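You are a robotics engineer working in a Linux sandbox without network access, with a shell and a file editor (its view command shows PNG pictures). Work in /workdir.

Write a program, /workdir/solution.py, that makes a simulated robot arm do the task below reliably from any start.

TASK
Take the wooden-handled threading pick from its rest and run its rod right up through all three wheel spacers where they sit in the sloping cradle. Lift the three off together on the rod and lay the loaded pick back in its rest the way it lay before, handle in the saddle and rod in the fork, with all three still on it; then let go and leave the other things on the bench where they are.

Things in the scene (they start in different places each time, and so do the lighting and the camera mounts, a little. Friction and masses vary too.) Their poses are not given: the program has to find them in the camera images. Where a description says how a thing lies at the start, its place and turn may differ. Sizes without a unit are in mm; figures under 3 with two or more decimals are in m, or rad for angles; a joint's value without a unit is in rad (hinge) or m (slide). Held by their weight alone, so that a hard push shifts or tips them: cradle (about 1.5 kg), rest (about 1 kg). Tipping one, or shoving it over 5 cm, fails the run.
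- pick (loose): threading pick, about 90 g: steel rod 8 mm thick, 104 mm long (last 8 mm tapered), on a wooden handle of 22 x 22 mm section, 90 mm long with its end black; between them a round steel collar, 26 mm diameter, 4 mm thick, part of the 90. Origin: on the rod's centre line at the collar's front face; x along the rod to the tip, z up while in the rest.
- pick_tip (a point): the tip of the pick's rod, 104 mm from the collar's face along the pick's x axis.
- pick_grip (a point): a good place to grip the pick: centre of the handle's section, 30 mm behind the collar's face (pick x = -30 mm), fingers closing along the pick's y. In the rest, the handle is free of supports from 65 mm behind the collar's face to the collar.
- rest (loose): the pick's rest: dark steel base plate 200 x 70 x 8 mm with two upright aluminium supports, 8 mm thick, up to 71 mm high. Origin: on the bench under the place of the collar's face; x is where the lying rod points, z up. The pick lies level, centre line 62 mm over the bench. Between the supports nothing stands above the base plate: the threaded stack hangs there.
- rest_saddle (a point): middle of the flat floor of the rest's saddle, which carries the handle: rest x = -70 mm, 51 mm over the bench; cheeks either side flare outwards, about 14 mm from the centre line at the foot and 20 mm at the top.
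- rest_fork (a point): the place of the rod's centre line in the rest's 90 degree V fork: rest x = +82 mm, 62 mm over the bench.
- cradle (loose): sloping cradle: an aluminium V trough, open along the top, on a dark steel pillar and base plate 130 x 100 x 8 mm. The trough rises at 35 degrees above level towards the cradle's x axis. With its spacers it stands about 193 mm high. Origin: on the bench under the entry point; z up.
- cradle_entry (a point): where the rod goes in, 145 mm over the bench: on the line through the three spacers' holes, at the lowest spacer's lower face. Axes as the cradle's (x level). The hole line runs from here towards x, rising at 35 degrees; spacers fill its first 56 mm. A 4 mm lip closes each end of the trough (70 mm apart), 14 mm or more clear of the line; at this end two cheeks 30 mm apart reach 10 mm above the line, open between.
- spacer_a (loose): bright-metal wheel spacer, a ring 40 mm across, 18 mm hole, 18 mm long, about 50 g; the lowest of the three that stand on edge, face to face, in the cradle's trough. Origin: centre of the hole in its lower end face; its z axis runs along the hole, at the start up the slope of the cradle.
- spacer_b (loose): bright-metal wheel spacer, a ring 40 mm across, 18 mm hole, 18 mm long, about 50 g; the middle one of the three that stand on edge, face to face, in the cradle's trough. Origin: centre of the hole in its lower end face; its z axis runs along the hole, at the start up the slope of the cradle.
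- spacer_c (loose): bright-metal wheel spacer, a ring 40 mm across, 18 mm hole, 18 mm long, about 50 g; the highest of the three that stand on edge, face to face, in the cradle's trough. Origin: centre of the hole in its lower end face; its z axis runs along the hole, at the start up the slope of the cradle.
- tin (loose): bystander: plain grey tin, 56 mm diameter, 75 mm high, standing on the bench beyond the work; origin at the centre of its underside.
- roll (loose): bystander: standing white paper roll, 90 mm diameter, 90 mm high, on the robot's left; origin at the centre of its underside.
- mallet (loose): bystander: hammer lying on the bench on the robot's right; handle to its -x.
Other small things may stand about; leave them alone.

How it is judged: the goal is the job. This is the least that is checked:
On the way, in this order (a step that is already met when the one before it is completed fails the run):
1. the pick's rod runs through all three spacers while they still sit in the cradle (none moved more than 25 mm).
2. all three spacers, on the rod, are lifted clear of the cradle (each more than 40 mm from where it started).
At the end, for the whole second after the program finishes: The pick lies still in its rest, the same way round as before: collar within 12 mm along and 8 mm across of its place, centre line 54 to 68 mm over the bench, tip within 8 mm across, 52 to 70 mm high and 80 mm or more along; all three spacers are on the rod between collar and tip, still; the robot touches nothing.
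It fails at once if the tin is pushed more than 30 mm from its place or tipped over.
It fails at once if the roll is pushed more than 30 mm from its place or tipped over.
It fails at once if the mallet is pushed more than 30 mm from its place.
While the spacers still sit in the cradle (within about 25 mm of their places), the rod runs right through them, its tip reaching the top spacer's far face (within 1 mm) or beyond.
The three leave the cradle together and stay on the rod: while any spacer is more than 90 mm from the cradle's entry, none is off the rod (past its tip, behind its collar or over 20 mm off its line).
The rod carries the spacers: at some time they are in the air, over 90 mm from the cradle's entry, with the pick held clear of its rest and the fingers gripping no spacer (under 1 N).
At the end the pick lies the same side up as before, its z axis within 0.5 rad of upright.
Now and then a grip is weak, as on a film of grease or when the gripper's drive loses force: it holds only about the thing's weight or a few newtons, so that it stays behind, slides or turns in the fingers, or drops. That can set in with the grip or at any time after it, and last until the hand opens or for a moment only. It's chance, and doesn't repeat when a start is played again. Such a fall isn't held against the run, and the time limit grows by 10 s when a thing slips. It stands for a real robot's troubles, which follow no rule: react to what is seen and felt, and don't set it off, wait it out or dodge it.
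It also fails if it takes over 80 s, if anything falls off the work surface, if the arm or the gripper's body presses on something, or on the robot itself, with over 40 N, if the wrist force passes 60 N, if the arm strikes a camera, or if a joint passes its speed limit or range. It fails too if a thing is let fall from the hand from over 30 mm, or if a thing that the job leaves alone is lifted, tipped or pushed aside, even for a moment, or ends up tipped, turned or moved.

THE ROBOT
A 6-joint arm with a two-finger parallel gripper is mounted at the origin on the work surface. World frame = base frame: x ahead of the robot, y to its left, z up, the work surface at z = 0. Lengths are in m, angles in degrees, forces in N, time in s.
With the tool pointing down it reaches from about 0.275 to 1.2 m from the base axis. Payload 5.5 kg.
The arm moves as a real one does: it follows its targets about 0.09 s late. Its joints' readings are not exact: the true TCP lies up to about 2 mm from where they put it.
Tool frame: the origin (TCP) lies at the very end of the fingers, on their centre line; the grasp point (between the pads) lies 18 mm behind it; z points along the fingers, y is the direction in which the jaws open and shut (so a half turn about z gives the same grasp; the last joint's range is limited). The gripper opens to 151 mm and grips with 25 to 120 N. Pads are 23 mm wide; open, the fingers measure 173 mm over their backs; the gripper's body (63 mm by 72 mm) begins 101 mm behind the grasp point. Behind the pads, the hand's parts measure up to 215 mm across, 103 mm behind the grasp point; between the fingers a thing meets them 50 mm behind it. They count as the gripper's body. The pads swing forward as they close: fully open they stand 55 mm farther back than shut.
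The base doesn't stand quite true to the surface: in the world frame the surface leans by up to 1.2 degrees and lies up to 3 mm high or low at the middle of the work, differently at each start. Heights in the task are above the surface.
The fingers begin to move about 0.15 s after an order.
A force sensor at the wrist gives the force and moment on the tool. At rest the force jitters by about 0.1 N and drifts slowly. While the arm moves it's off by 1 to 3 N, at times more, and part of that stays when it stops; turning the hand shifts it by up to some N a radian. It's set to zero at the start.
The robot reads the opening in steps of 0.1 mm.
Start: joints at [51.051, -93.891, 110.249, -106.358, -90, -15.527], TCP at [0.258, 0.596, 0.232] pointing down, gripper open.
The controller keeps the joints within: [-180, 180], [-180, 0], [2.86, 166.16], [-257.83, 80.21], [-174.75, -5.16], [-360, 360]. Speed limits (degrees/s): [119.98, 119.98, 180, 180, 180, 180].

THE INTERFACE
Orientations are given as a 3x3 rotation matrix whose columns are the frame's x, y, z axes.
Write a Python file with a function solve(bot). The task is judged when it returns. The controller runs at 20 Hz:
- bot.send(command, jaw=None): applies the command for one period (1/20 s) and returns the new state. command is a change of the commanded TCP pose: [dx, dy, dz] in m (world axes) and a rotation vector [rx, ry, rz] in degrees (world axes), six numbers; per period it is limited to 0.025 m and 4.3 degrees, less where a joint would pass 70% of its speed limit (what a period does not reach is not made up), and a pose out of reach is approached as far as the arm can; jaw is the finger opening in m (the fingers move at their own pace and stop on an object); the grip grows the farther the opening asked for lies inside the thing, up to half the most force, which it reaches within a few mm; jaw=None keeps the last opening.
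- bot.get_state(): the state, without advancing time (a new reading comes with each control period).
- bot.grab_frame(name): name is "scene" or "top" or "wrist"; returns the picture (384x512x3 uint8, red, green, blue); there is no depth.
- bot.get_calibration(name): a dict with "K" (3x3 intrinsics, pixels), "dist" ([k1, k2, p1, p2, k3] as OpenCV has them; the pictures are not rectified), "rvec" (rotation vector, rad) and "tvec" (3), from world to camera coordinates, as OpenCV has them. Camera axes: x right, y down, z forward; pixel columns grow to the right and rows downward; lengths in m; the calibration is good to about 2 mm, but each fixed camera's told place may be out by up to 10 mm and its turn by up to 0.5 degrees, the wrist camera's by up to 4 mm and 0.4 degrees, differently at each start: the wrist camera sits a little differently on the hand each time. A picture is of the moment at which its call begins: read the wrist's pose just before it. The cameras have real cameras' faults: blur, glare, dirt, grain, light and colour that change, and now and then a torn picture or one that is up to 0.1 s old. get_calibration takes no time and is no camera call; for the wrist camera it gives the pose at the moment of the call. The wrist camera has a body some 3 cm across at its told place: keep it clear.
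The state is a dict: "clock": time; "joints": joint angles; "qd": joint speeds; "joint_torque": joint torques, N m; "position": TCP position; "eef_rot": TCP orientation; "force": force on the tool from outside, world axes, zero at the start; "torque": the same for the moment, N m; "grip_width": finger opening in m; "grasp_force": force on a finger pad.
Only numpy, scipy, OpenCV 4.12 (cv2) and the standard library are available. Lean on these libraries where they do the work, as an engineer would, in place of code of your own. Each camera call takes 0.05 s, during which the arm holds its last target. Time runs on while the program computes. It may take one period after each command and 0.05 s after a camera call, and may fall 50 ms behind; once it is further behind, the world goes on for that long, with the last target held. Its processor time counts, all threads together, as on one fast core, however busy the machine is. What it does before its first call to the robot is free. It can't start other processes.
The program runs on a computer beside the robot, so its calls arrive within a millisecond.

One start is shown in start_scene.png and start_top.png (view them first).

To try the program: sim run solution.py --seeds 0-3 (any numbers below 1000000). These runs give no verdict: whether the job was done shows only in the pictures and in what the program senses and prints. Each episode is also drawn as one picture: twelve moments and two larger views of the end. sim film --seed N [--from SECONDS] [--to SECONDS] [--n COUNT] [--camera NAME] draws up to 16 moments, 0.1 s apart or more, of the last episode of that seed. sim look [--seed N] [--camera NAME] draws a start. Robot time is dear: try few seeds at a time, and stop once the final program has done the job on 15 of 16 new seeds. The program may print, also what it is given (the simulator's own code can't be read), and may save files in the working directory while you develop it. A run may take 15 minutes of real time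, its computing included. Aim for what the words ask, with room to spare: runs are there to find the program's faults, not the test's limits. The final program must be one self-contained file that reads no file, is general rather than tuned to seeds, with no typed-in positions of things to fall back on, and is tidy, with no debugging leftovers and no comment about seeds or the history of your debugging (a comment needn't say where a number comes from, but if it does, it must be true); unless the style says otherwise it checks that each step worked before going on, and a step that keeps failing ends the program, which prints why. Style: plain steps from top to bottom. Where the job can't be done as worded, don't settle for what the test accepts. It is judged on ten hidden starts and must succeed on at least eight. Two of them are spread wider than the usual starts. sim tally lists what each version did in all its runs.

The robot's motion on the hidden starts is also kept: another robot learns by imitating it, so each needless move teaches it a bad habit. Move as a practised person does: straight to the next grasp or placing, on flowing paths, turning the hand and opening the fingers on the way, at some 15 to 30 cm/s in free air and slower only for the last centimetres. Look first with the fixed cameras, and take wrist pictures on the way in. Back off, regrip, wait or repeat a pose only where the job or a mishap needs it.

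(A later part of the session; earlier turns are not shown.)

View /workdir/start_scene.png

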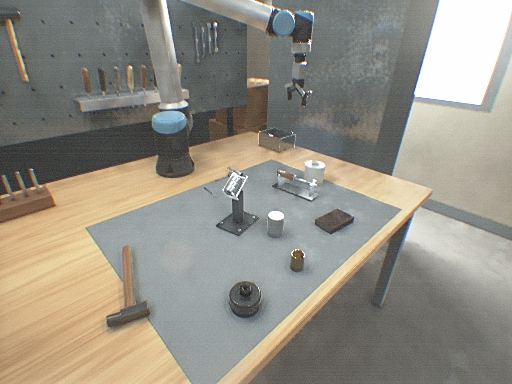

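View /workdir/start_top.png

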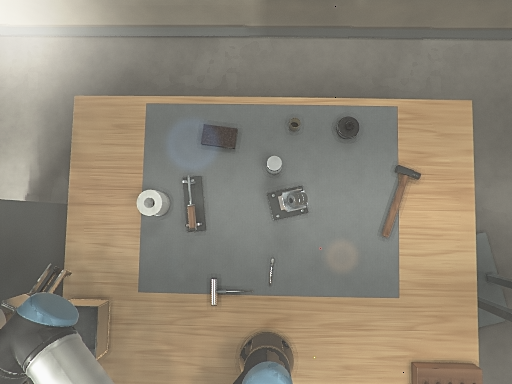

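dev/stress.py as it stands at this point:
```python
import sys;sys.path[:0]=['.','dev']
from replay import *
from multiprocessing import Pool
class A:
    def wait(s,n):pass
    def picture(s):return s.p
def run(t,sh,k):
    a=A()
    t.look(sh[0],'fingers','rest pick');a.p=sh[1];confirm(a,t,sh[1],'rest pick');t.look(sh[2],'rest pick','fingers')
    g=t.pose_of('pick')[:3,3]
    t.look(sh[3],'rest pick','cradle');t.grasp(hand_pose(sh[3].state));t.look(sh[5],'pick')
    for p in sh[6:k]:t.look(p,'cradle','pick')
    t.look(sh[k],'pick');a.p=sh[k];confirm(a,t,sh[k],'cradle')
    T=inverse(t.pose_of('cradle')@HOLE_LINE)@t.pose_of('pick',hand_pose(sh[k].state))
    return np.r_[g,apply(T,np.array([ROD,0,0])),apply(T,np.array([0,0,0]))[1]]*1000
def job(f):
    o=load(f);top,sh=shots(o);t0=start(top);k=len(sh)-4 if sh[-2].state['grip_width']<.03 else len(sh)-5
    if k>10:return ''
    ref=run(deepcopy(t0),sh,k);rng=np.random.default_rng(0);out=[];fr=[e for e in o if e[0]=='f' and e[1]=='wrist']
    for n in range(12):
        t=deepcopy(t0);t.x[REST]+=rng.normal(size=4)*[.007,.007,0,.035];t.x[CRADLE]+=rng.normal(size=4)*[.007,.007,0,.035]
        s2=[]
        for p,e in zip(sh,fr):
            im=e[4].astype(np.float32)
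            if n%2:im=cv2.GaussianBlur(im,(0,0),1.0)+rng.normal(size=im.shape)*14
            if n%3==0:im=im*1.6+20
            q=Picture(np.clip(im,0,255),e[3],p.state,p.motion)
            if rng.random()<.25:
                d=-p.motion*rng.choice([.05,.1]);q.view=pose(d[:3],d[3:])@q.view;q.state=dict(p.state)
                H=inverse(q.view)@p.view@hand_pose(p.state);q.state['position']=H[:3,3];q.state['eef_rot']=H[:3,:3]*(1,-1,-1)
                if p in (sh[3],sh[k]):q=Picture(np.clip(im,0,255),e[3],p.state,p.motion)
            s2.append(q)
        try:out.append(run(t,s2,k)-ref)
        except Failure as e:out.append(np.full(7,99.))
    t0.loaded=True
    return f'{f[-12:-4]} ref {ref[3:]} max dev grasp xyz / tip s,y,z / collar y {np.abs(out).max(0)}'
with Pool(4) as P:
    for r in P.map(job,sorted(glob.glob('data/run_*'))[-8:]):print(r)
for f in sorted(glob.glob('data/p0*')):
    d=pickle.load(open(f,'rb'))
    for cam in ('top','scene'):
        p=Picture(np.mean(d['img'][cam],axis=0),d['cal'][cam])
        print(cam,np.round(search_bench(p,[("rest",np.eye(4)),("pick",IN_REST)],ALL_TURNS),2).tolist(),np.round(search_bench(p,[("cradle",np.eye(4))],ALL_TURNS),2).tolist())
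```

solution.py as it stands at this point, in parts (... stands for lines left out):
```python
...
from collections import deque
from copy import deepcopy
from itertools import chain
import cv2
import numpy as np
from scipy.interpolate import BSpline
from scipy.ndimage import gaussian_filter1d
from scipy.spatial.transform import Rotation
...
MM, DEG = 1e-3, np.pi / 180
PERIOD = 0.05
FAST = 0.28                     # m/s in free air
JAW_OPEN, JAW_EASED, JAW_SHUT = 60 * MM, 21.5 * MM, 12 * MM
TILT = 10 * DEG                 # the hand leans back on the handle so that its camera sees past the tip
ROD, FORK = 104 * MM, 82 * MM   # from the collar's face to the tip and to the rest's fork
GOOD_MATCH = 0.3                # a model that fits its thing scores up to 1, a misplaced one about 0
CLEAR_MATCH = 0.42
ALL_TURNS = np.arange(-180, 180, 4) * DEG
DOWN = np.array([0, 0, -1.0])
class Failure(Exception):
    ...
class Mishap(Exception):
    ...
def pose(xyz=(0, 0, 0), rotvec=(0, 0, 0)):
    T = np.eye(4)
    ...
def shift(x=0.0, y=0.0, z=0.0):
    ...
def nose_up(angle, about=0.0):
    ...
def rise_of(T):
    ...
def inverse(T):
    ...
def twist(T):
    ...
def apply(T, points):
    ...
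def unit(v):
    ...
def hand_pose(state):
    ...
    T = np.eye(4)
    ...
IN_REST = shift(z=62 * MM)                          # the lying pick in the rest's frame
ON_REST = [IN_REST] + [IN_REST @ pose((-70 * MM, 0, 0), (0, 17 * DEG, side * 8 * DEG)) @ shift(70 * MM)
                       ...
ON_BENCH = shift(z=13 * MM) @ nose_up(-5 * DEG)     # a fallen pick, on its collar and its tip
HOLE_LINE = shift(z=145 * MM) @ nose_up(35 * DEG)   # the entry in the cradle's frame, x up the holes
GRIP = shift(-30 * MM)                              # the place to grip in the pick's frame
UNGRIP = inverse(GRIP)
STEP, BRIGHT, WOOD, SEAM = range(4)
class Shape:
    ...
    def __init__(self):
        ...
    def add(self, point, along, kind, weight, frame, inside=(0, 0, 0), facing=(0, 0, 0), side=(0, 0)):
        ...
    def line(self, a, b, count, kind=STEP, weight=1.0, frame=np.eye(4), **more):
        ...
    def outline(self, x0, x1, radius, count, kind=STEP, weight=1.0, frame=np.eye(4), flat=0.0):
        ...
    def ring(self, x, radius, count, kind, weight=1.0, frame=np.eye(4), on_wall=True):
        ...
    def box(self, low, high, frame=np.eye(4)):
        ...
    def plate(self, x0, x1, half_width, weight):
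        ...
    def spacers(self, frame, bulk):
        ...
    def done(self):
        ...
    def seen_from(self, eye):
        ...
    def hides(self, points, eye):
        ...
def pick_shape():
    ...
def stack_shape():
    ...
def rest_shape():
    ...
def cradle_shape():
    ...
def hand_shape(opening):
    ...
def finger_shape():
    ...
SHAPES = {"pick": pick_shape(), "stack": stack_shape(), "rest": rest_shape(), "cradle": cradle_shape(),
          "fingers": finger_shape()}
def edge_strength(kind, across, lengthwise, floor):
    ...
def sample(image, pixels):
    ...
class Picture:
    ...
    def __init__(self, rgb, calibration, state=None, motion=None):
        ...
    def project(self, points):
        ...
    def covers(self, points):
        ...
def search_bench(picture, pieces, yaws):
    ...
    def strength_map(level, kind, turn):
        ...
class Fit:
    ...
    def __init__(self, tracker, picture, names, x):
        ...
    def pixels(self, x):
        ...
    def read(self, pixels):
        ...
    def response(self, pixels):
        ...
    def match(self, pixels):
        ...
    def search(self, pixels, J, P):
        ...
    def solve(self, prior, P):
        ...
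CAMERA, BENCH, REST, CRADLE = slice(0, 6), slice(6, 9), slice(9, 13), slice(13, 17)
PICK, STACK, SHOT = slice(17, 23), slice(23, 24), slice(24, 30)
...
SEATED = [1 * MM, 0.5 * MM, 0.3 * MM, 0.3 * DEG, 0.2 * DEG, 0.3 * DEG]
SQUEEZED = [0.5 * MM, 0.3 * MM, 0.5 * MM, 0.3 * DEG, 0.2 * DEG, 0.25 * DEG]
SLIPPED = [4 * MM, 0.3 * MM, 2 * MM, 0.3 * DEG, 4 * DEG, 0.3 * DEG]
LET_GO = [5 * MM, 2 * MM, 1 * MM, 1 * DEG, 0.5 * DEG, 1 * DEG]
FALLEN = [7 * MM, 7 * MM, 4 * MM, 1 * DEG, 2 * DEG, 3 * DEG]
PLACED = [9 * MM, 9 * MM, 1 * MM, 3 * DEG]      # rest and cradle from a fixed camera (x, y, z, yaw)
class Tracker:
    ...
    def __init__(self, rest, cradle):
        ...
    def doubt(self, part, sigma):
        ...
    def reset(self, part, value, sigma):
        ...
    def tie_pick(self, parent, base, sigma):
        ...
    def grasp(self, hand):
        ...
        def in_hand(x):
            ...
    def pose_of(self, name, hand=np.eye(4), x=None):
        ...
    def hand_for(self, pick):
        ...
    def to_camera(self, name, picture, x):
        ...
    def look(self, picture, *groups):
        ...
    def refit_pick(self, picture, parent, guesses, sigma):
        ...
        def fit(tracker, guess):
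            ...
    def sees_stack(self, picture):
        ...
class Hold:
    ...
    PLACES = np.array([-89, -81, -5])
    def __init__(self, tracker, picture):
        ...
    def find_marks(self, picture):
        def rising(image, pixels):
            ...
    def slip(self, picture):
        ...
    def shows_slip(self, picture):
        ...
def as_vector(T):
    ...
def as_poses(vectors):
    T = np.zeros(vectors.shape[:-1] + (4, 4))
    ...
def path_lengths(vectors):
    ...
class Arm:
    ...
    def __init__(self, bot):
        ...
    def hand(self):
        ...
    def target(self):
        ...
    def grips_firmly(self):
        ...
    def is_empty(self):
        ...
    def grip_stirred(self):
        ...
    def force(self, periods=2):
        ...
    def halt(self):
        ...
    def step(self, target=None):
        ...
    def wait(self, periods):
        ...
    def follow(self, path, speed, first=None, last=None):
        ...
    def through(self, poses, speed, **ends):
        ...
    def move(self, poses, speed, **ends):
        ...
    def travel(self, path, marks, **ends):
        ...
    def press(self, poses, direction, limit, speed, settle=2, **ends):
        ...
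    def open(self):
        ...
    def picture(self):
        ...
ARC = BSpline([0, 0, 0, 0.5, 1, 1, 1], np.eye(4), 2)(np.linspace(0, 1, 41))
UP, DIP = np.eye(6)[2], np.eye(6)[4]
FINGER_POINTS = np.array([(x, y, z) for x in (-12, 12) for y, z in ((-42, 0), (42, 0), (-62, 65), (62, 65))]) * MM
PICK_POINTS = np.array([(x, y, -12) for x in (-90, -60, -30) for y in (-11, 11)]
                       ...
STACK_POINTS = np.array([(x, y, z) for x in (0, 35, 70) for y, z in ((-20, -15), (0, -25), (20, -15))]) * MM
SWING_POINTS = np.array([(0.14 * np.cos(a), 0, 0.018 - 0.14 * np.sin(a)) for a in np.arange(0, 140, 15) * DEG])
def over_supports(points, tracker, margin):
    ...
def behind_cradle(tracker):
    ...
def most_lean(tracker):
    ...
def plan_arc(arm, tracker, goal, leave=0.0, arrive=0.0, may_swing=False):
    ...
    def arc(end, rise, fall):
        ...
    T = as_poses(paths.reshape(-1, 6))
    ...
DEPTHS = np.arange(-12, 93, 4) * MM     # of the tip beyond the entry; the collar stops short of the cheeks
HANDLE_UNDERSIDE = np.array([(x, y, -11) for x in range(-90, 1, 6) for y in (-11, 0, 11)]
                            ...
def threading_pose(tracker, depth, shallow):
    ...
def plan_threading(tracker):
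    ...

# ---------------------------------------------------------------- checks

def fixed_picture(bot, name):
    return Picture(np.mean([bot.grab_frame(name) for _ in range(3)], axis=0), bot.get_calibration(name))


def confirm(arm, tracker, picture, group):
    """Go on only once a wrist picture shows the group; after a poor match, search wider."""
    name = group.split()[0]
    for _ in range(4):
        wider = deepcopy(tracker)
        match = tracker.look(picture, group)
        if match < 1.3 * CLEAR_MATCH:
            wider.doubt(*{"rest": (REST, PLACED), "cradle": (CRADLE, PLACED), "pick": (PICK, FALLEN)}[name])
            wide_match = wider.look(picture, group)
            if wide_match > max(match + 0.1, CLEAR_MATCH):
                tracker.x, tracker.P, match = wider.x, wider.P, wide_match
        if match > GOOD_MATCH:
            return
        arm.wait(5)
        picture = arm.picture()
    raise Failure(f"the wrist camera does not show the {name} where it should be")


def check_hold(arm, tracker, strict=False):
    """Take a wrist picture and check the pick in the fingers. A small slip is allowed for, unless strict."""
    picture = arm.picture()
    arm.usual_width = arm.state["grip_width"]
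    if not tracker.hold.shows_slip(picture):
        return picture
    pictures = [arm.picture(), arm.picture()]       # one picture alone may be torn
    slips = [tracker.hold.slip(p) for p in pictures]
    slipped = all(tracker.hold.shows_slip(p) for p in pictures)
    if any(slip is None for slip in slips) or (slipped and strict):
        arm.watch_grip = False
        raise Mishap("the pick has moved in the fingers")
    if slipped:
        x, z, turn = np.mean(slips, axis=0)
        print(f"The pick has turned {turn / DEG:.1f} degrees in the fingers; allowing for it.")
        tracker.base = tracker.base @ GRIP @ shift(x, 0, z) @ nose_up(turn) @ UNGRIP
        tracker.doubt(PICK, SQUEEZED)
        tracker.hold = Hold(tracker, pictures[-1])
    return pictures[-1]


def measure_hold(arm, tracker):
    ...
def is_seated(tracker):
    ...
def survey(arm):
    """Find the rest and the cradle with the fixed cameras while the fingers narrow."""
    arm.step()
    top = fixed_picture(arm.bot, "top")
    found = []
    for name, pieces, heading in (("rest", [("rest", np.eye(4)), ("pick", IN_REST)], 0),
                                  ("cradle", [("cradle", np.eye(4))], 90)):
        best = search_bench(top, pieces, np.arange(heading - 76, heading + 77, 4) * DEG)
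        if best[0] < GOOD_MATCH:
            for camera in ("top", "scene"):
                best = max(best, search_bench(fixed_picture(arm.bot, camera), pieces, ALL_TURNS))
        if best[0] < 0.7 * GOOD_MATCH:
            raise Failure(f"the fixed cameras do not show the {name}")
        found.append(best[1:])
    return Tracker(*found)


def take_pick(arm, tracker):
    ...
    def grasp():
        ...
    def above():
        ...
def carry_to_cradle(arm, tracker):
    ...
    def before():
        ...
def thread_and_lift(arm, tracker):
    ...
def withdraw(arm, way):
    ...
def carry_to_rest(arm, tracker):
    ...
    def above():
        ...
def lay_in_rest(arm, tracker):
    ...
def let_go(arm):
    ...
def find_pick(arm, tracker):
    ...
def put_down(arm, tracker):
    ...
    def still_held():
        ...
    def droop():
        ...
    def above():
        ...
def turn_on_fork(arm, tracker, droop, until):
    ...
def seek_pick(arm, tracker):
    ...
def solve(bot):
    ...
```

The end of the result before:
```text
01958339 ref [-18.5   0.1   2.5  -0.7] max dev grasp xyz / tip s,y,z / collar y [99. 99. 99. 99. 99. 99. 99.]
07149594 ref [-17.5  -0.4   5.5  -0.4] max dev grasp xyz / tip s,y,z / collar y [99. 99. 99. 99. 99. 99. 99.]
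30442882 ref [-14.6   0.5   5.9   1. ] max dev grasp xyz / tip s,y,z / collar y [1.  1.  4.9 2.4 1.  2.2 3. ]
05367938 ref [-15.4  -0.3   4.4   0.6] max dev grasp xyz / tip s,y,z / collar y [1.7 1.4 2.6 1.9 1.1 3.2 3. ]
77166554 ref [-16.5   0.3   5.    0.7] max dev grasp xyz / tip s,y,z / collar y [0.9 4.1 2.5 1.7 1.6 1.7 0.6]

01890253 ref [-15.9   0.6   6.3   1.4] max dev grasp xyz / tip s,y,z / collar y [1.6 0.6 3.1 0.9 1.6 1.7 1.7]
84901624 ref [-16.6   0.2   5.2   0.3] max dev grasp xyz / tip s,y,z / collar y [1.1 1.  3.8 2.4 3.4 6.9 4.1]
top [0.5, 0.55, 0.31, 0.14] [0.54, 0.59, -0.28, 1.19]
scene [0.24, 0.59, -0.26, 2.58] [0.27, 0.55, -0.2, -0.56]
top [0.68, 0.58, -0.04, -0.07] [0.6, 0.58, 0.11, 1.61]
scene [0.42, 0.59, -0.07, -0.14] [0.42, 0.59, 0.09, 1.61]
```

```bash
cd /workdir; python3 - <<'E'
s=open('dev/stress.py').read()
s=s.replace("        try:out.append(run(t,s2,k)-ref)\n        except Failure as e:out.append(np.full(7,99.))","""        M.clear()
        try:out.append(run(t,s2,k)-ref)
        except Failure as e:out.append(np.full(7,99.))
        if np.abs(out[-1][3:6]).max()>2.5:print(f[-12:-4],n,out[-1],' '.join(M[:24]),flush=True)""")
s=s.replace("class A:","""M=[];_fs=Fit.solve
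def _f(self,*a):
    r=_fs(self,*a);M.append('%s%.2f'%(''.join(n[0] for n in self.points),r[0]));return r
Fit.solve=_f
class A:""")
s=s[:s.index("for f in sorted(glob.glob('data/p0*'))")]
open('dev/stress.py','w').write(s)
E
OMP_NUM_THREADS=1 python3 dev/stress.py; python3 dev/show.py 07149594
```

View /workdir/pics/t.png

```text
07149594 0 [ 2.  -1.1  2.   2.3  3.  -1.1  2.6] f0.94 rp0.58 rp0.65 rp0.32 f0.81 rp0.30 c0.76 p0.52 c0.39 p0.45 c0.11 p0.46 c0.01 p0.39 p0.77 c0.33 c0.40
01958339 0 [ 0.5 -0.1  1.7  5.1  1.3  1.   1.4] f0.95 rp0.62 rp0.77 rp0.67 f0.94 rp0.64 c0.59 p0.67 c0.47 p0.57 c0.38 p0.73 c0.48 p0.83 p0.84 c0.51 c0.54
07149594 3 [99. 99. 99. 99. 99. 99. 99.] f0.90 rp0.46 rp0.53 rp0.49 rp0.25 f0.81 rp0.28 c0.70 p0.44 c0.46 p0.37 c0.11 p0.41 c0.02 p0.38 p0.73 c0.19 c0.26 c0.19 c0.26 c0.19 c0.26 c0.19 c0.26
05367938 3 [ 1.7  0.2  2.6 -0.3  0.5 -3.2 -0. ] f0.83 rp0.46 rp0.53 rp0.56 rp0.58 f0.80 rp0.58 c0.00 p0.62 c0.24 p0.47 c0.40 p0.51 c0.45 p0.61 p0.65 c0.50 c0.52
01958339 3 [99. 99. 99. 99. 99. 99. 99.] f0.80 rp0.44 rp0.62 rp0.61 f0.94 rp0.57 c0.57 p0.62 c0.42 p0.42 c0.29 p0.55 c0.35 p0.68 p0.71 c0.29 c0.35 c0.29 c0.35 c0.29 c0.35 c0.29 c0.35
07149594 6 [99. 99. 99. 99. 99. 99. 99.] f0.94 rp0.51 rp0.42 rp0.67 rp0.39 f0.80 rp0.34 c0.79 p0.54 c0.42 p0.46 c0.09 p0.47 c0.01 p0.39 p0.76 c0.23 c0.42 c0.23 c0.42 c0.23 c0.42 c0.23 c0.42
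01958339 6 [ 0.6 -0.3  2.4  4.3 -0.5  2.5 -0.1] f0.95 rp0.64 rp0.74 rp0.67 f0.94 rp0.64 c0.67 p0.67 c0.53 p0.57 c0.48 p0.72 c0.63 p0.84 p0.84 c0.59
07149594 9 [99. 99. 99. 99. 99. 99. 99.] f0.93 rp0.45 rp0.54 rp0.52 rp0.32 f0.86 rp0.30 c0.63 p0.46 c0.35 p0.43 c0.12 p0.45 c0.02 p0.34 p0.65 c0.17 c0.27 c0.17 c0.27 c0.17 c0.27 c0.17 c0.27
01958339 9 [ 0.9 -0.4  1.   2.9  0.5  2.2  1.1] f0.78 rp0.45 rp0.53 rp0.58 rp0.60 f0.93 rp0.52 c0.77 p0.61 c0.44 p0.45 c0.37 p0.60 c0.36 p0.65 p0.64 c0.41 c0.42
84901624 3 [ 0.7 -0.5 -3.8  2.4 -3.4  6.9 -4.1] f0.94 rp0.60 rp0.56 rp0.61 f0.94 rp0.57 c0.00 p0.55 c0.31 p0.18 c0.25 p0.54 c0.28 p0.73 p0.70 c0.23 c0.60
84901624 6 [ 0.7 -1.   2.8  2.3  0.   2.7 -1.7] f0.95 rp0.70 rp0.74 rp0.76 f0.97 rp0.77 c0.00 p0.87 c0.45 p0.39 c0.46 p0.67 c0.75 p0.79 p0.86 c0.79
84901624 9 [ 1.1 -0.7  1.2  1.  -0.3  3.2 -2.1] f0.95 rp0.76 rp0.63 rp0.67 f0.95 rp0.67 c0.00 p0.65 c0.37 p0.36 c0.40 p0.59 c0.63 p0.72 p0.78 c0.67
01958339 ref [-18.5   0.1   2.5  -0.7] max dev grasp xyz / tip s,y,z / collar y [99. 99. 99. 99. 99. 99. 99.]
07149594 ref [-17.5  -0.4   5.5  -0.4] max dev grasp xyz / tip s,y,z / collar y [99. 99. 99. 99. 99. 99. 99.]
30442882 ref [-14.6   0.5   5.9   1. ] max dev grasp xyz / tip s,y,z / collar y [1.  1.  4.9 2.4 1.  2.2 3. ]
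05367938 ref [-15.4  -0.3   4.4   0.6] max dev grasp xyz / tip s,y,z / collar y [1.7 1.4 2.6 1.9 1.1 3.2 3. ]
77166554 ref [-16.5   0.3   5.    0.7] max dev grasp xyz / tip s,y,z / collar y [0.9 4.1 2.5 1.7 1.6 1.7 0.6]

01890253 ref [-15.9   0.6   6.3   1.4] max dev grasp xyz / tip s,y,z / collar y [1.6 0.6 3.1 0.9 1.6 1.7 1.7]
84901624 ref [-16.6   0.2   5.2   0.3] max dev grasp xyz / tip s,y,z / collar y [1.1 1.  3.8 2.4 3.4 6.9 4.1]
```

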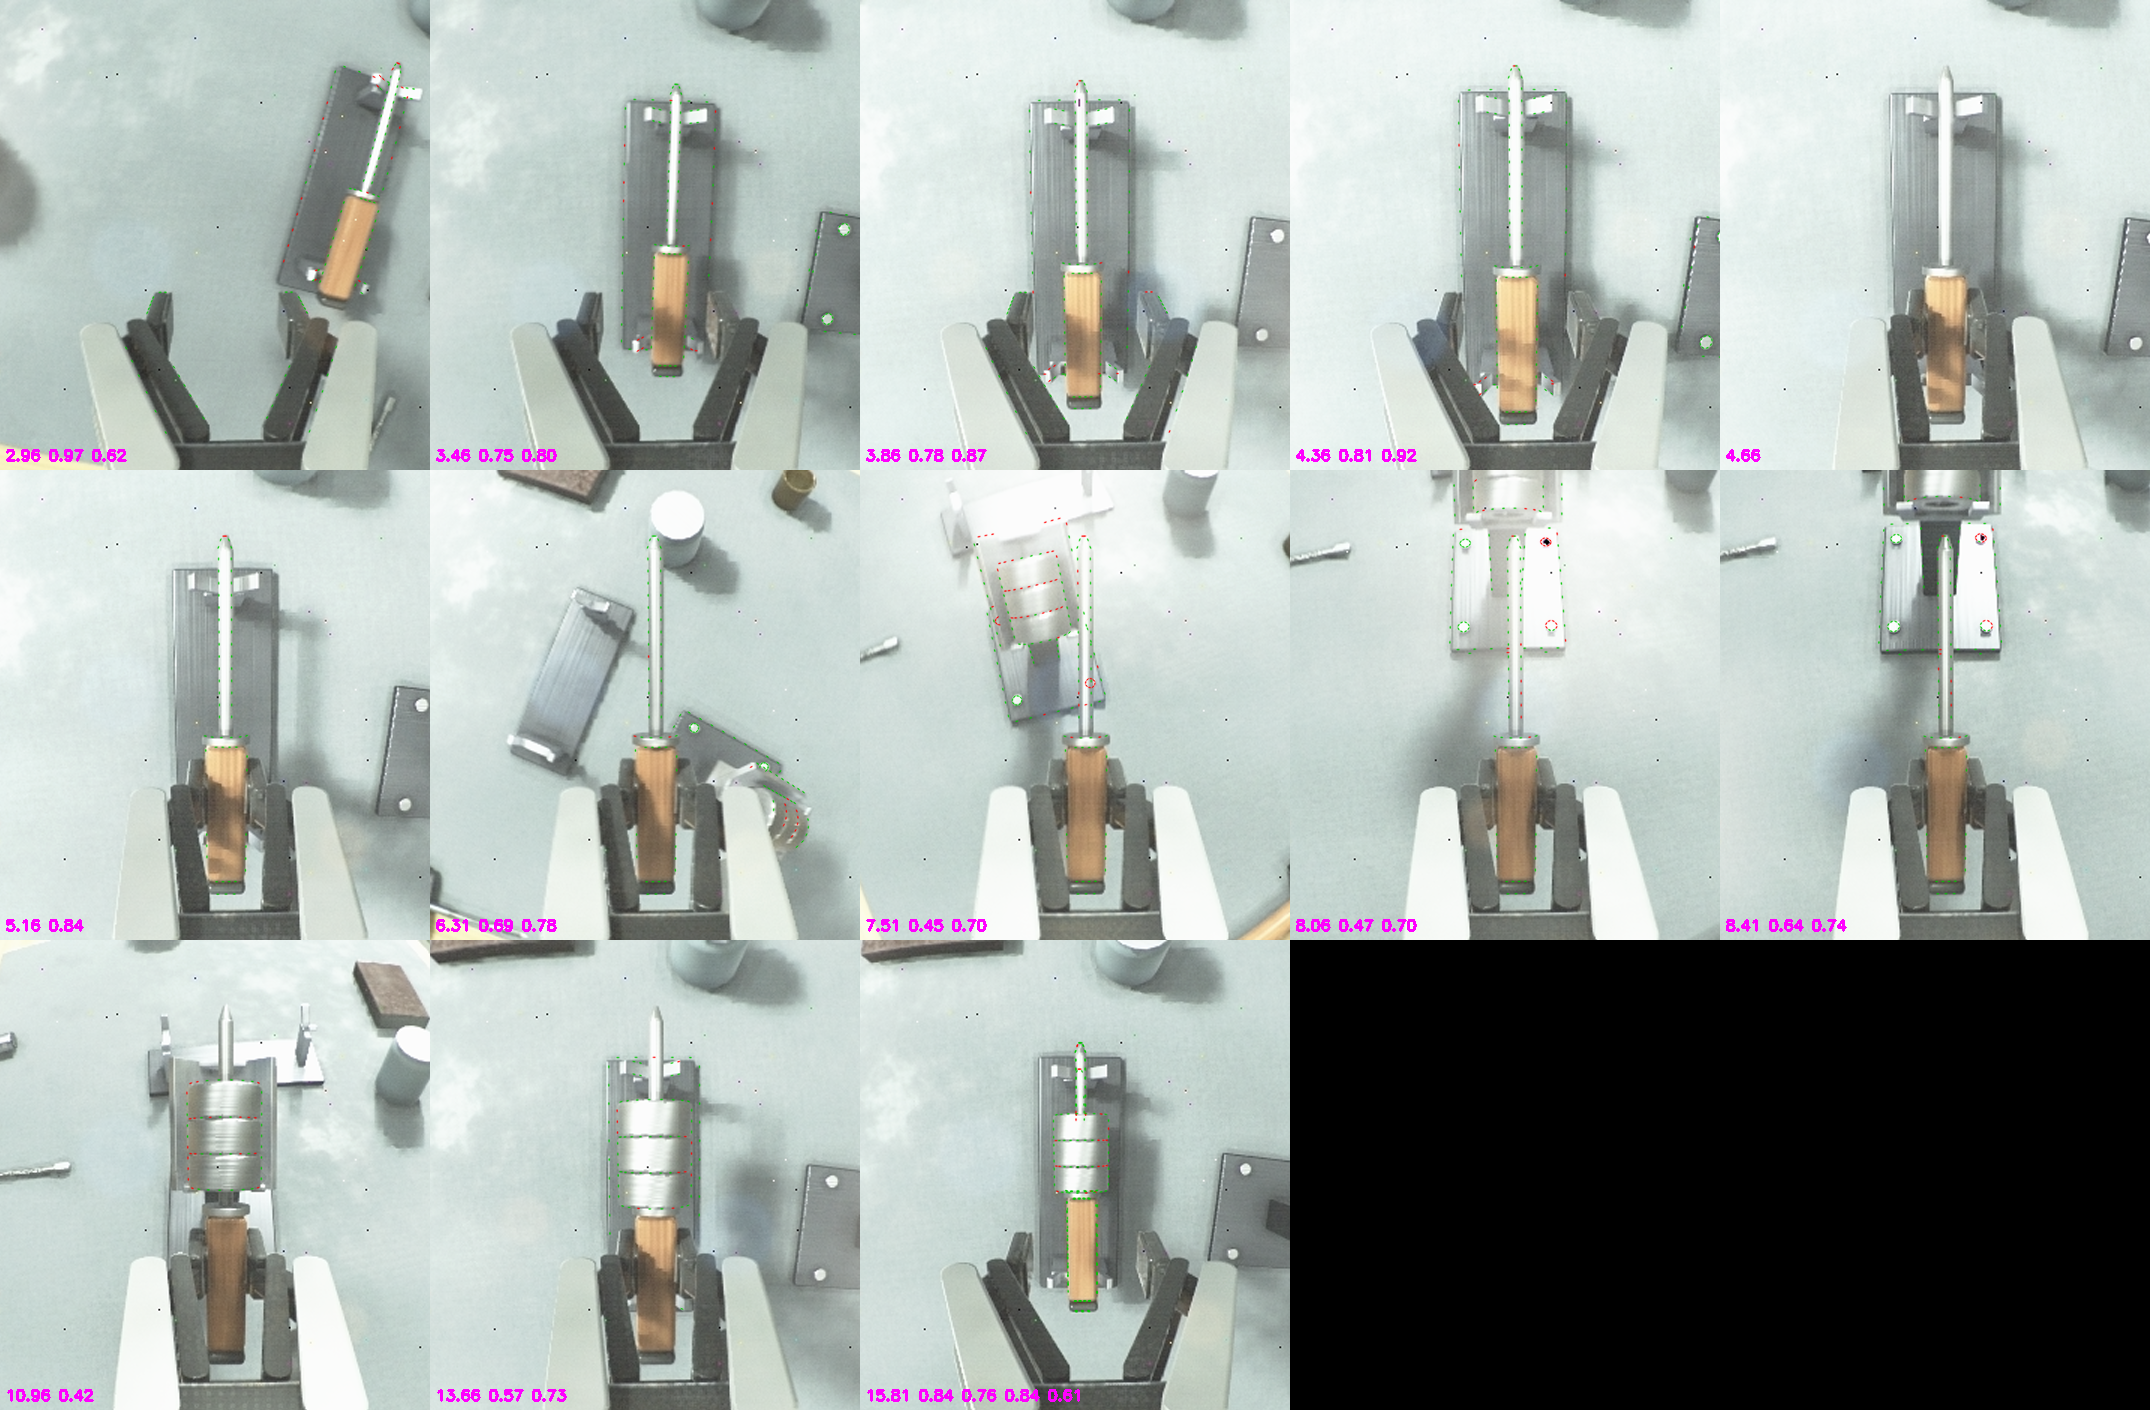

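```bash
cd /workdir; python3 - <<'E'
s=open('solution.py').read()
i=s.index("def confirm");j=s.index("def check_hold")
s=s[:i]+'''def confirm(arm, tracker, picture, group):
    """Go on only once a wrist picture shows the group; after a poor match, search wider.

    If glare hides it now, earlier wrist pictures must have placed it.
    """
    name = group.split()[0]
    part, sigma = {"rest": (REST, PLACED), "cradle": (CRADLE, PLACED), "pick": (PICK, FALLEN)}[name]
    for retry in range(4):
        if retry:
            arm.wait(5)
            picture = arm.picture()
        wider = deepcopy(tracker)
        match = tracker.look(picture, group)
        if match < CLEAR_MATCH + 0.12:
            wider.doubt(part, sigma)
            wide_match = wider.look(picture, group)
            if wide_match > max(match + 0.1, CLEAR_MATCH):
                tracker.x, tracker.P, match = wider.x, wider.P, wide_match
        if match > GOOD_MATCH:
            return
    if np.sqrt(tracker.P[part, part].diagonal()[:2]).max() > 4 * MM:
        raise Failure(f"the wrist camera does not show the {name} where it should be")


'''+s[j:]
s=s.replace('''                best = max(best, search_bench(fixed_picture(arm.bot, camera), pieces, ALL_TURNS))
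''','''                other = search_bench(fixed_picture(arm.bot, camera), pieces, ALL_TURNS)
                if other[0] > best[0] + 0.08:
                    best = other
''')
open('solution.py','w').write(s)
E
sed -n '/^class Arm/,$p' solution.py; awk 'length>120' solution.py; wc -l solution.py
```

```text
class Arm:
    """Sends a running mean of its last targets, so that one move flows into the next."""

    def __init__(self, bot):
        self.bot, self.jaw = bot, JAW_OPEN
        self.watch_grip, self.weak_periods, self.usual_width = False, 0, 0.0
        self.state = self.earlier = bot.get_state()
        self.forces = deque([self.state["force"]], 6)
        self.sent = self.hand
        self.halt()

    @property
    def hand(self):
        return hand_pose(self.state)

    @property
    def target(self):
        return as_poses(self.targets[-1])

    @property
    def grips_firmly(self):
        return self.state["grasp_force"] > 25

    @property
    def is_empty(self):
        return self.state["grip_width"] < 16 * MM

    @property
    def grip_stirred(self):
        """Whether the fingers have moved on what they hold, as they do when it slips."""
        return self.watch_grip and abs(self.state["grip_width"] - self.usual_width) > 0.22 * MM

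    def force(self, periods=2):
        return np.mean(list(self.forces)[-periods:], axis=0)

    def halt(self):
        """Drop the motion still under way."""
        self.targets = deque([as_vector(self.hand)] * 5, 5)

    def step(self, target=None):
        self.targets.append(self.targets[-1] if target is None else target)
        new = as_poses(np.mean(self.targets, axis=0))
        turn = Rotation.from_matrix(new[:3, :3] @ self.sent[:3, :3].T).as_rotvec(degrees=True)
        self.earlier, self.state = self.state, self.bot.send(np.r_[new[:3, 3] - self.sent[:3, 3], turn], self.jaw)
        self.sent = new
        self.forces.append(self.state["force"])
        if np.abs([self.state["qd"], self.earlier["qd"]]).max() < 0.5 and np.ptp(self.targets, axis=0).max() == 0:
            if np.abs(twist(inverse(self.hand) @ new)).max() > 4 * MM:
                self.sent = self.hand       # the controller cut a step short: send the rest again
        self.weak_periods = 0 if self.grips_firmly else self.weak_periods + 1
        if self.watch_grip and (self.is_empty or self.weak_periods > 3):
            self.watch_grip = False
            raise Mishap("the pick is out of the fingers" if self.is_empty else "the grip has lost its force")

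    def wait(self, periods):
        for _ in range(periods):
            self.step()

    def follow(self, path, speed, first=None, last=None):
        """Run along path(), a list of vectors that may change on the way; yields the distance left."""
        lengths = path_lengths(path())
        done, total = 0.0, lengths[-1]
        while done < total:
            pace = min(speed, (first or speed) + 3 * done, (last or speed) + 2.5 * (total - done))
            done = min(done + pace * PERIOD, total)
            self.step(np.array([np.interp(done, lengths, column) for column in path().T]))
            yield total - done

    def through(self, poses, speed, **ends):
        path = np.array([self.targets[-1]] + [as_vector(T) for T in poses])
        return self.follow(lambda: path, speed, **ends)

    def move(self, poses, speed, **ends):
        for _ in self.through(poses, speed, **ends):
            pass

    def travel(self, path, marks, **ends):
        """Follow a path at speed; yields when a picture is due: as the distance left falls below each
        mark, and when the grip stirs."""
        before = 0.0
        for left in self.follow(path, FAST, **ends):
            if any(left <= mark < before for mark in marks) or self.grip_stirred:
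                yield left
            before = left

    def press(self, poses, direction, limit, speed, settle=2, **ends):
        """Move and settle, but stop when the force against `direction` has grown by `limit`; True if it got there."""
        unloaded = self.force(6)
        for _ in chain(self.through(poses, speed, **ends), (self.step() for _ in range(settle))):
            if (unloaded - self.force()) @ direction > limit:
                self.halt()
                return False
        return True

    def open(self):
        self.watch_grip, self.jaw = False, JAW_OPEN
        for _ in range(20):
            if self.state["grip_width"] > 36 * MM:
                return
            self.step()
        raise Failure("the fingers do not open")

    def picture(self):
        state, calibration = self.bot.get_state(), self.bot.get_calibration("wrist")
        view = pose(calibration["tvec"], calibration["rvec"])
        moved = twist(view @ hand_pose(state) @ inverse(hand_pose(self.earlier)) @ inverse(view))
        motion = moved / max(state["clock"] - self.earlier["clock"], PERIOD)
        picture = Picture(self.bot.grab_frame("wrist"), calibration, state, motion)
        self.state = self.bot.get_state()
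        return picture


ARC = BSpline([0, 0, 0, 0.5, 1, 1, 1], np.eye(4), 2)(np.linspace(0, 1, 41))
UP, DIP = np.eye(6)[2], np.eye(6)[4]
FINGER_POINTS = np.array([(x, y, z) for x in (-12, 12) for y, z in ((-42, 0), (42, 0), (-62, 65), (62, 65))]) * MM
PICK_POINTS = np.array([(x, y, -12) for x in (-90, -60, -30) for y in (-11, 11)]
                       + [(x, 0, -5) for x in (0, 35, 70, 104)]) * MM
STACK_POINTS = np.array([(x, y, z) for x in (0, 35, 70) for y, z in ((-20, -15), (0, -25), (20, -15))]) * MM
SWING_POINTS = np.array([(0.14 * np.cos(a), 0, 0.018 - 0.14 * np.sin(a)) for a in np.arange(0, 140, 15) * DEG])


def over_supports(points, tracker, margin):
    """Which points lie over the rest's saddle or fork."""
    x, y, _ = np.moveaxis(apply(inverse(tracker.pose_of("rest")), points), -1, 0)
    return (np.abs(np.abs(x - 6 * MM) - 76 * MM) < 4 * MM + margin) & (np.abs(y) < 24 * MM + margin)


def behind_cradle(tracker):
    """A push on an arc's control point that keeps it back from the trough's low end."""
    return np.r_[-30 * MM * tracker.pose_of("cradle")[:3, 0], 0, 0, 0]


def most_lean(tracker):
    """How far the hand may lean back over the rest before the wrist comes too near the arm's base."""
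    room = np.linalg.norm(tracker.pose_of("rest")[:2, 3]) - 0.34
    return max(np.arcsin(np.clip(room / 0.4, 0, 0.5)), TILT + 6 * DEG)


def plan_arc(arm, tracker, goal, leave=0.0, arrive=0.0, may_swing=False):
    """The shortest rise-and-fall arc to goal() on which the fingers and their load clear the bench's things.

    leave and arrive are added to the two upper control points. The arc follows goal() as it changes.
    """
    def arc(end, rise, fall):
        return ARC @ np.array([start, start + UP * rise + leave, end + UP * fall + arrive, end])

    body = FINGER_POINTS
    if tracker.parent == "hand":
        load = np.vstack([PICK_POINTS, STACK_POINTS]) if tracker.loaded else PICK_POINTS
        body = np.vstack([FINGER_POINTS * (1, 0.6, 1), apply(tracker.pose_of("pick"), load)])
    if may_swing:
        body = np.vstack([body, SWING_POINTS])
    start, end = arm.targets[-1], as_vector(goal())
    heights = [(rise, fall) for rise in np.arange(0, 0.24, 0.035) for fall in np.arange(0.04, 0.28, 0.035)]
    paths = np.array([arc(end, *h) for h in heights])
    T = as_poses(paths.reshape(-1, 6))
    points = body @ T[:, :3, :3].transpose(0, 2, 1) + T[:, None, :3, 3]
    away = np.minimum(*(np.linalg.norm(T[:, None, :2, 3] - v[:2], axis=-1) for v in (start, end)))
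    x, y, _ = np.moveaxis(apply(inverse(tracker.pose_of("cradle")), points), -1, 0)
    over_trough = (x > -0.02) & (x < 0.085) & (np.abs(y) < 0.055)
    floor = np.max([over_trough * np.clip(0.185 + 0.7 * x, 0, 0.215),
                    0.085 * (over_supports(points, tracker, 0.015) & (away > 0.01)),
                    np.broadcast_to(0.105 * (away > 0.07), x.shape)], axis=0)       # above the tin and the roll
    dips = np.maximum(floor - points[..., 2], 0).max(axis=1).reshape(len(heights), -1).sum(axis=1)
    best = heights[np.argmin(10 * dips + [path_lengths(p)[-1] for p in paths])]
    return lambda: arc(as_vector(goal()), *best)


DEPTHS = np.arange(-12, 93, 4) * MM     # of the tip beyond the entry; the collar stops short of the cheeks
HANDLE_UNDERSIDE = np.array([(x, y, -11) for x in range(-90, 1, 6) for y in (-11, 0, 11)]
                            + [(x, y, -20) for x in (-40, -28, -15) for y in (-23, -12, 12, 23)]) * MM


def threading_pose(tracker, depth, shallow):
    """The pick with its tip `depth` up the hole line, lying `shallow` less steep than that line."""
    sink = min(0.5 * max(depth - 8 * MM, 0) * np.tan(shallow), 1.5 * MM)
    return tracker.pose_of("cradle") @ HOLE_LINE @ shift(depth - ROD, 0, -sink) @ nose_up(-shallow, about=ROD)


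def plan_threading(tracker):
    """How shallow the rod lies at each depth. Lined up from the start, the handle would sweep the bench,
    so it goes in flatter and steepens; flatter still where the rest stands under the handle."""
    shallow = np.interp(DEPTHS, [0, 50 * MM], [12 * DEG, 0])
    bench = tracker.pose_of("rest")[2, 3]
    for i in reversed(range(len(DEPTHS))):
        if i + 1 < len(DEPTHS):
            shallow[i] = max(shallow[i], shallow[i + 1])
        while shallow[i] < 25 * DEG:
            points = apply(threading_pose(tracker, DEPTHS[i], shallow[i]), HANDLE_UNDERSIDE)
            if not (over_supports(points, tracker, 8 * MM) & (points[:, 2] < bench + 76 * MM)).any():
                break
            shallow[i] += 1 * DEG
    return shallow


# ---------------------------------------------------------------- checks

def fixed_picture(bot, name):
    return Picture(np.mean([bot.grab_frame(name) for _ in range(3)], axis=0), bot.get_calibration(name))


def confirm(arm, tracker, picture, group):
    """Go on only once a wrist picture shows the group; after a poor match, search wider.

    If glare hides it now, earlier wrist pictures must have placed it.
    """
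    name = group.split()[0]
    part, sigma = {"rest": (REST, PLACED), "cradle": (CRADLE, PLACED), "pick": (PICK, FALLEN)}[name]
    for retry in range(4):
        if retry:
            arm.wait(5)
            picture = arm.picture()
        wider = deepcopy(tracker)
        match = tracker.look(picture, group)
        if match < CLEAR_MATCH + 0.12:
            wider.doubt(part, sigma)
            wide_match = wider.look(picture, group)
            if wide_match > max(match + 0.1, CLEAR_MATCH):
                tracker.x, tracker.P, match = wider.x, wider.P, wide_match
        if match > GOOD_MATCH:
            return
    if np.sqrt(tracker.P[part, part].diagonal()[:2]).max() > 4 * MM:
        raise Failure(f"the wrist camera does not show the {name} where it should be")


def check_hold(arm, tracker, strict=False):
    """Take a wrist picture and check the pick in the fingers. A small slip is allowed for, unless strict."""
    picture = arm.picture()
    arm.usual_width = arm.state["grip_width"]
    if not tracker.hold.shows_slip(picture):
        return picture
    pictures = [arm.picture(), arm.picture()]       # one picture alone may be torn
    slips = [tracker.hold.slip(p) for p in pictures]
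    slipped = all(tracker.hold.shows_slip(p) for p in pictures)
    if any(slip is None for slip in slips) or (slipped and strict):
        arm.watch_grip = False
        raise Mishap("the pick has moved in the fingers")
    if slipped:
        x, z, turn = np.mean(slips, axis=0)
        print(f"The pick has turned {turn / DEG:.1f} degrees in the fingers; allowing for it.")
        tracker.base = tracker.base @ GRIP @ shift(x, 0, z) @ nose_up(turn) @ UNGRIP
        tracker.doubt(PICK, SQUEEZED)
        tracker.hold = Hold(tracker, pictures[-1])
    return pictures[-1]


def measure_hold(arm, tracker):
    """Find out how a pick that has slipped now sits in the fingers."""
    arm.wait(6)
    guesses = [tracker.hold.pivot @ nose_up(turn) @ shift(slide) @ UNGRIP
               for turn in np.arange(-94, 11, 7) * DEG for slide in (0, 10 * MM)]
    if tracker.refit_pick(arm.picture(), "hand", guesses, SLIPPED) < CLEAR_MATCH:
        hanging = -90 * DEG + as_vector(arm.hand)[4] # then the camera sees it end on
        tracker.tie_pick("hand", tracker.hold.pivot @ nose_up(hanging) @ UNGRIP, SLIPPED)


def is_seated(tracker):
    """Whether the pick lies in the saddle and the fork."""
    ends = np.array([(-70 * MM, 0, 0), (FORK, 0, 0)])
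    off = apply(inverse(tracker.pose_of("rest") @ IN_REST) @ tracker.pose_of("pick"), ends) - ends
    return tracker.parent == "rest" and (np.abs(off) < (9 * MM, 6 * MM, 6 * MM)).all()


# ---------------------------------------------------------------- the steps

def survey(arm):
    """Find the rest and the cradle with the fixed cameras while the fingers narrow."""
    arm.step()
    top = fixed_picture(arm.bot, "top")
    found = []
    for name, pieces, heading in (("rest", [("rest", np.eye(4)), ("pick", IN_REST)], 0),
                                  ("cradle", [("cradle", np.eye(4))], 90)):
        best = search_bench(top, pieces, np.arange(heading - 76, heading + 77, 4) * DEG)
        if best[0] < GOOD_MATCH:
            for camera in ("top", "scene"):
                other = search_bench(fixed_picture(arm.bot, camera), pieces, ALL_TURNS)
                if other[0] > best[0] + 0.08:
                    best = other
        if best[0] < 0.7 * GOOD_MATCH:
            raise Failure(f"the fixed cameras do not show the {name}")
        found.append(best[1:])
    return Tracker(*found)


def take_pick(arm, tracker):
    """Come down over the handle, grip it and raise it a little."""
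    group, reach = ("rest pick", 18 * MM) if tracker.parent == "rest" else ("pick", 9 * MM)

    def grasp():
        return tracker.pose_of("pick") @ GRIP @ nose_up(TILT) @ shift(z=-reach)

    def above():
        return shift(z=40 * MM) @ grasp()

    if np.linalg.norm((as_vector(grasp()) - as_vector(arm.target)) * (1, 1, 0, 0.1, 0, 0)) > 15 * MM:
        for _ in arm.travel(plan_arc(arm, tracker, above), [0.1], first=0.1, last=0.12):
            tracker.look(arm.picture(), "fingers", group)
    if arm.target[2, 3] > grasp()[2, 3] + 20 * MM:
        confirm(arm, tracker, arm.picture(), group)
        arm.move([shift(z=10 * MM) @ grasp()], 0.11, last=0.07)
        tracker.look(arm.picture(), group, "fingers")
    if not arm.press([grasp()], DOWN, 8, 0.05):
        raise Mishap("the fingers met something on the way down")
    arm.jaw = JAW_SHUT
    arm.wait(3)
    tracker.look(arm.picture(), group, "cradle")
    for _ in range(12):
        if not arm.grips_firmly:
            arm.step()
    if arm.is_empty or not arm.grips_firmly:
        raise Mishap("the fingers do not grip the handle firmly")
    tracker.grasp(arm.hand)
    tracker.hold = Hold(tracker, arm.picture())
    taken, arm.watch_grip = arm.target, True
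    try:
        arm.move([shift(z=35 * MM) @ taken], 0.15, first=0.05)
        tracker.look(check_hold(arm, tracker, strict=True), "pick")
    except Mishap:      # its tip has hardly left its place: set it straight down again
        arm.halt()
        if not arm.is_empty:
            arm.press([taken], DOWN, 8, 0.06, settle=5)
        arm.open()
        raise


def carry_to_cradle(arm, tracker):
    """Swing over and turn, ending with the tip just short of the entry."""
    shallow = plan_threading(tracker)[0]

    def before():
        return shift(z=12 * MM) @ tracker.hand_for(threading_pose(tracker, -30 * MM, shallow))

    path = plan_arc(arm, tracker, before, arrive=behind_cradle(tracker))
    for _ in arm.travel(path, [0.4, 0.08, 0], first=0.15, last=0.08):
        tracker.look(check_hold(arm, tracker), "cradle", "pick")
    arm.move([tracker.hand_for(threading_pose(tracker, DEPTHS[0], shallow))], 0.06)
    arm.wait(1)


def thread_and_lift(arm, tracker):
    """Run the rod up through the spacers and lift them square out of the trough."""
    for height in (0, 4 * MM, -4 * MM):     # the rod's height is what the camera tells least well
        picture = check_hold(arm, tracker)
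        tracker.look(picture, "pick")
        confirm(arm, tracker, picture, "cradle")
        along, _, up = (tracker.pose_of("cradle") @ HOLE_LINE)[:3, :3].T
        way = [shift(*height * up) @ tracker.hand_for(threading_pose(tracker, depth, shallow))
               for depth, shallow in zip(DEPTHS, plan_threading(tracker))]
        try:
            if arm.press(way, along, 3.5, 0.08, first=0.03, last=0.04):
                arm.move([shift(*(40 * up + 4 * along) * MM) @ way[-1]], 0.12, first=0.04)
                picture = check_hold(arm, tracker)
                break
        except Mishap:
            withdraw(arm, way)
            raise
        print("The rod met resistance; backing off.")
        withdraw(arm, way)
        tracker.doubt(CRADLE, [3 * MM, 3 * MM, 1 * MM, 1 * DEG])
    else:
        raise Failure("the rod does not go through the spacers")
    tracker.loaded = True
    if not tracker.sees_stack(picture):
        arm.wait(5)
        if not tracker.sees_stack(arm.picture()):
            raise Mishap("the spacers do not show on the rod")


def withdraw(arm, way):
    """Go back to the nearest point of the threading path and out along it."""
    arm.halt()
    nearest = np.argmin([np.linalg.norm(T[:3, 3] - arm.hand[:3, 3]) for T in way])
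    arm.move(way[nearest::-1], 0.06)
    arm.wait(6)


def carry_to_rest(arm, tracker):
    """Swing back with the tip raised, so that the spacers stay against the collar, to just over the rest."""
    def above():
        return shift(z=28 * MM) @ tracker.hand_for(tracker.pose_of("rest") @ IN_REST) @ nose_up(4 * DEG)

    slope = -as_vector(arm.target @ tracker.pose_of("pick"))[4]
    ease = np.clip(slope - 25 * DEG, -10 * DEG, 10 * DEG)
    path = plan_arc(arm, tracker, above, leave=behind_cradle(tracker) + ease * DIP, arrive=-6 * DEG * DIP)
    for left in arm.travel(path, [0], first=0.12, last=0.07):
        picture = check_hold(arm, tracker)
        if left == 0:
            tracker.sees_stack(picture)
            confirm(arm, tracker, picture, "rest")


def lay_in_rest(arm, tracker):
    """Lower the pick level until the rest bears it."""
    level = tracker.hand_for(tracker.pose_of("rest") @ IN_REST)
    arm.watch_grip = False
    arm.press([shift(z=6 * MM) @ level, level], DOWN, 6, 0.07, settle=4, last=0.02)


def let_go(arm):
    arm.open()
    arm.move([shift(z=80 * MM) @ arm.target], 0.2, first=0.08, last=0.08)


def find_pick(arm, tracker):
    """With the hand open: see where the pick lies, and whether the spacers are on it."""
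    arm.wait(5)
    picture = arm.picture()
    if tracker.refit_pick(picture, "rest", ON_REST, LET_GO) < CLEAR_MATCH:
        picture = seek_pick(arm, tracker)
    if tracker.loaded and not (tracker.sees_stack(picture) or tracker.sees_stack(arm.picture())):
        if tracker.stack_seen:
            raise Failure("the spacers have come off the rod")
        tracker.loaded = False


# ---------------------------------------------------------------- after a mishap

def put_down(arm, tracker):
    """Take a pick that is still in the fingers back to its rest, and open the hand."""
    def still_held():
        return arm.jaw != JAW_OPEN and tracker.parent == "hand" and not arm.is_empty

    def droop():
        """How far the rod would still point down with the hand leaning back all it may."""
        return -rise_of(tracker.pose_of("pick")) - most_lean(tracker)

    def above():
        lean = np.clip(-rise_of(tracker.pose_of("pick")), 0, most_lean(tracker))
        return tracker.pose_of("rest") @ shift(0, 0, 0.12 if tracker.loaded else 0.21) @ nose_up(lean)

    arm.watch_grip = False
    if still_held():
        measure_hold(arm, tracker)
    if still_held() and not tracker.loaded:     # a drooping rod may be under the trough's end: back, then up
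        back = shift(*-40 * MM * unit(arm.hand[:3, 0] * (1, 1, 0))) @ shift(z=15 * MM) @ arm.target
        arm.move([back, shift(z=max(0.25 - back[2, 3], 0)) @ back], 0.15, first=0.05)
    if still_held():
        for _ in arm.follow(plan_arc(arm, tracker, above, may_swing=not tracker.loaded), 0.2, first=0.1, last=0.06):
            if not still_held():
                break
    if not still_held():
        arm.open()
        return
    measure_hold(arm, tracker)
    if droop() > 40 * DEG:
        turn_on_fork(arm, tracker, droop(), 25 * DEG)
        measure_hold(arm, tracker)
        turn_on_fork(arm, tracker, 5 * DEG, 0)
    elif droop() > 0:
        turn_on_fork(arm, tracker, droop(), 0)
    else:
        arm.move([shift(z=28 * MM) @ tracker.hand_for(tracker.pose_of("rest") @ IN_REST)], 0.12)
        lay_in_rest(arm, tracker)
    let_go(arm)


def turn_on_fork(arm, tracker, droop, until):
    """Raise a drooping rod: with the grip eased, swing the hand back and down about the rest's fork,
    which catches the rod and turns the pick in the fingers."""
    pivot, seat = tracker.hold.pivot, tracker.pose_of("rest") @ IN_REST
    between_pads = shift(*(inverse(tracker.pose_of("pick")) @ pivot)[:3, 3])
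    way = [seat @ nose_up(-turn, about=FORK) @ between_pads @ nose_up(turn + most_lean(tracker)) @ inverse(pivot)
           for turn in np.linspace(min(droop + 20 * DEG, 112 * DEG), until, 16)]
    if arm.target[2, 3] > way[0][2, 3] + 35 * MM:
        arm.move([shift(z=arm.target[2, 3] - way[0][2, 3]) @ way[0], way[0]], 0.12)
    if arm.grips_firmly:
        arm.jaw = JAW_EASED
    arm.press(way, DOWN, 8, 0.1, settle=4, last=0.02)


def seek_pick(arm, tracker):
    """Rise and search the rest and the bench for a fallen pick; returns the wrist picture that shows it."""
    x, y, z, yaw = as_vector(arm.target)[:4]
    arm.move([shift(z=max(0.26 - z, 0)) @ arm.target], 0.2, first=0.08)
    for aside in (0, -0.16 * np.sign(y)):       # the hand may hide it from the first place
        arm.move([pose((x, y + aside, max(z, 0.26)), (0, 0, np.clip(yaw, 0, 45 * DEG))) @ nose_up(TILT)], 0.2, last=0.08)
        arm.wait(6)
        picture = arm.picture()
        if tracker.refit_pick(picture, "rest", ON_REST, LET_GO) > CLEAR_MATCH:
            return picture
        sightings = [search_bench(p, [("pick", ON_BENCH)], ALL_TURNS) for p in (picture, fixed_picture(arm.bot, "top"))]
        guesses = [pose((px, py, 0), (0, 0, turn)) @ ON_BENCH for _, px, py, turn in sightings]
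        if tracker.refit_pick(picture, "bench", guesses, FALLEN) > 1.2 * CLEAR_MATCH:
            print("The pick has fallen on the bench; its sides look alike, so it may have rolled over.")
            return picture
    raise Failure("the pick is not in its rest and cannot be found")


# ---------------------------------------------------------------- the job

def solve(bot):
    arm = Arm(bot)
    try:
        tracker = survey(arm)
        for _ in range(4):
            try:
                take_pick(arm, tracker)
                if not tracker.loaded:
                    carry_to_cradle(arm, tracker)
                    thread_and_lift(arm, tracker)
                carry_to_rest(arm, tracker)
                lay_in_rest(arm, tracker)
                let_go(arm)
            except Mishap as mishap:
                print(f"Mishap: {mishap}.")
                put_down(arm, tracker)
            find_pick(arm, tracker)
            if tracker.loaded and is_seated(tracker):
                print("Done: the pick lies in its rest with the spacers on it.")
                return
        raise Failure("four tries in a row went wrong")
    except Failure as failure:
        print(f"Stopped: {failure}.")
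        arm.move([pose((x, y + aside, max(z, 0.26)), (0, 0, np.clip(yaw, 0, 45 * DEG))) @ nose_up(TILT)], 0.2, last=0.08)
1126 solution.py
```

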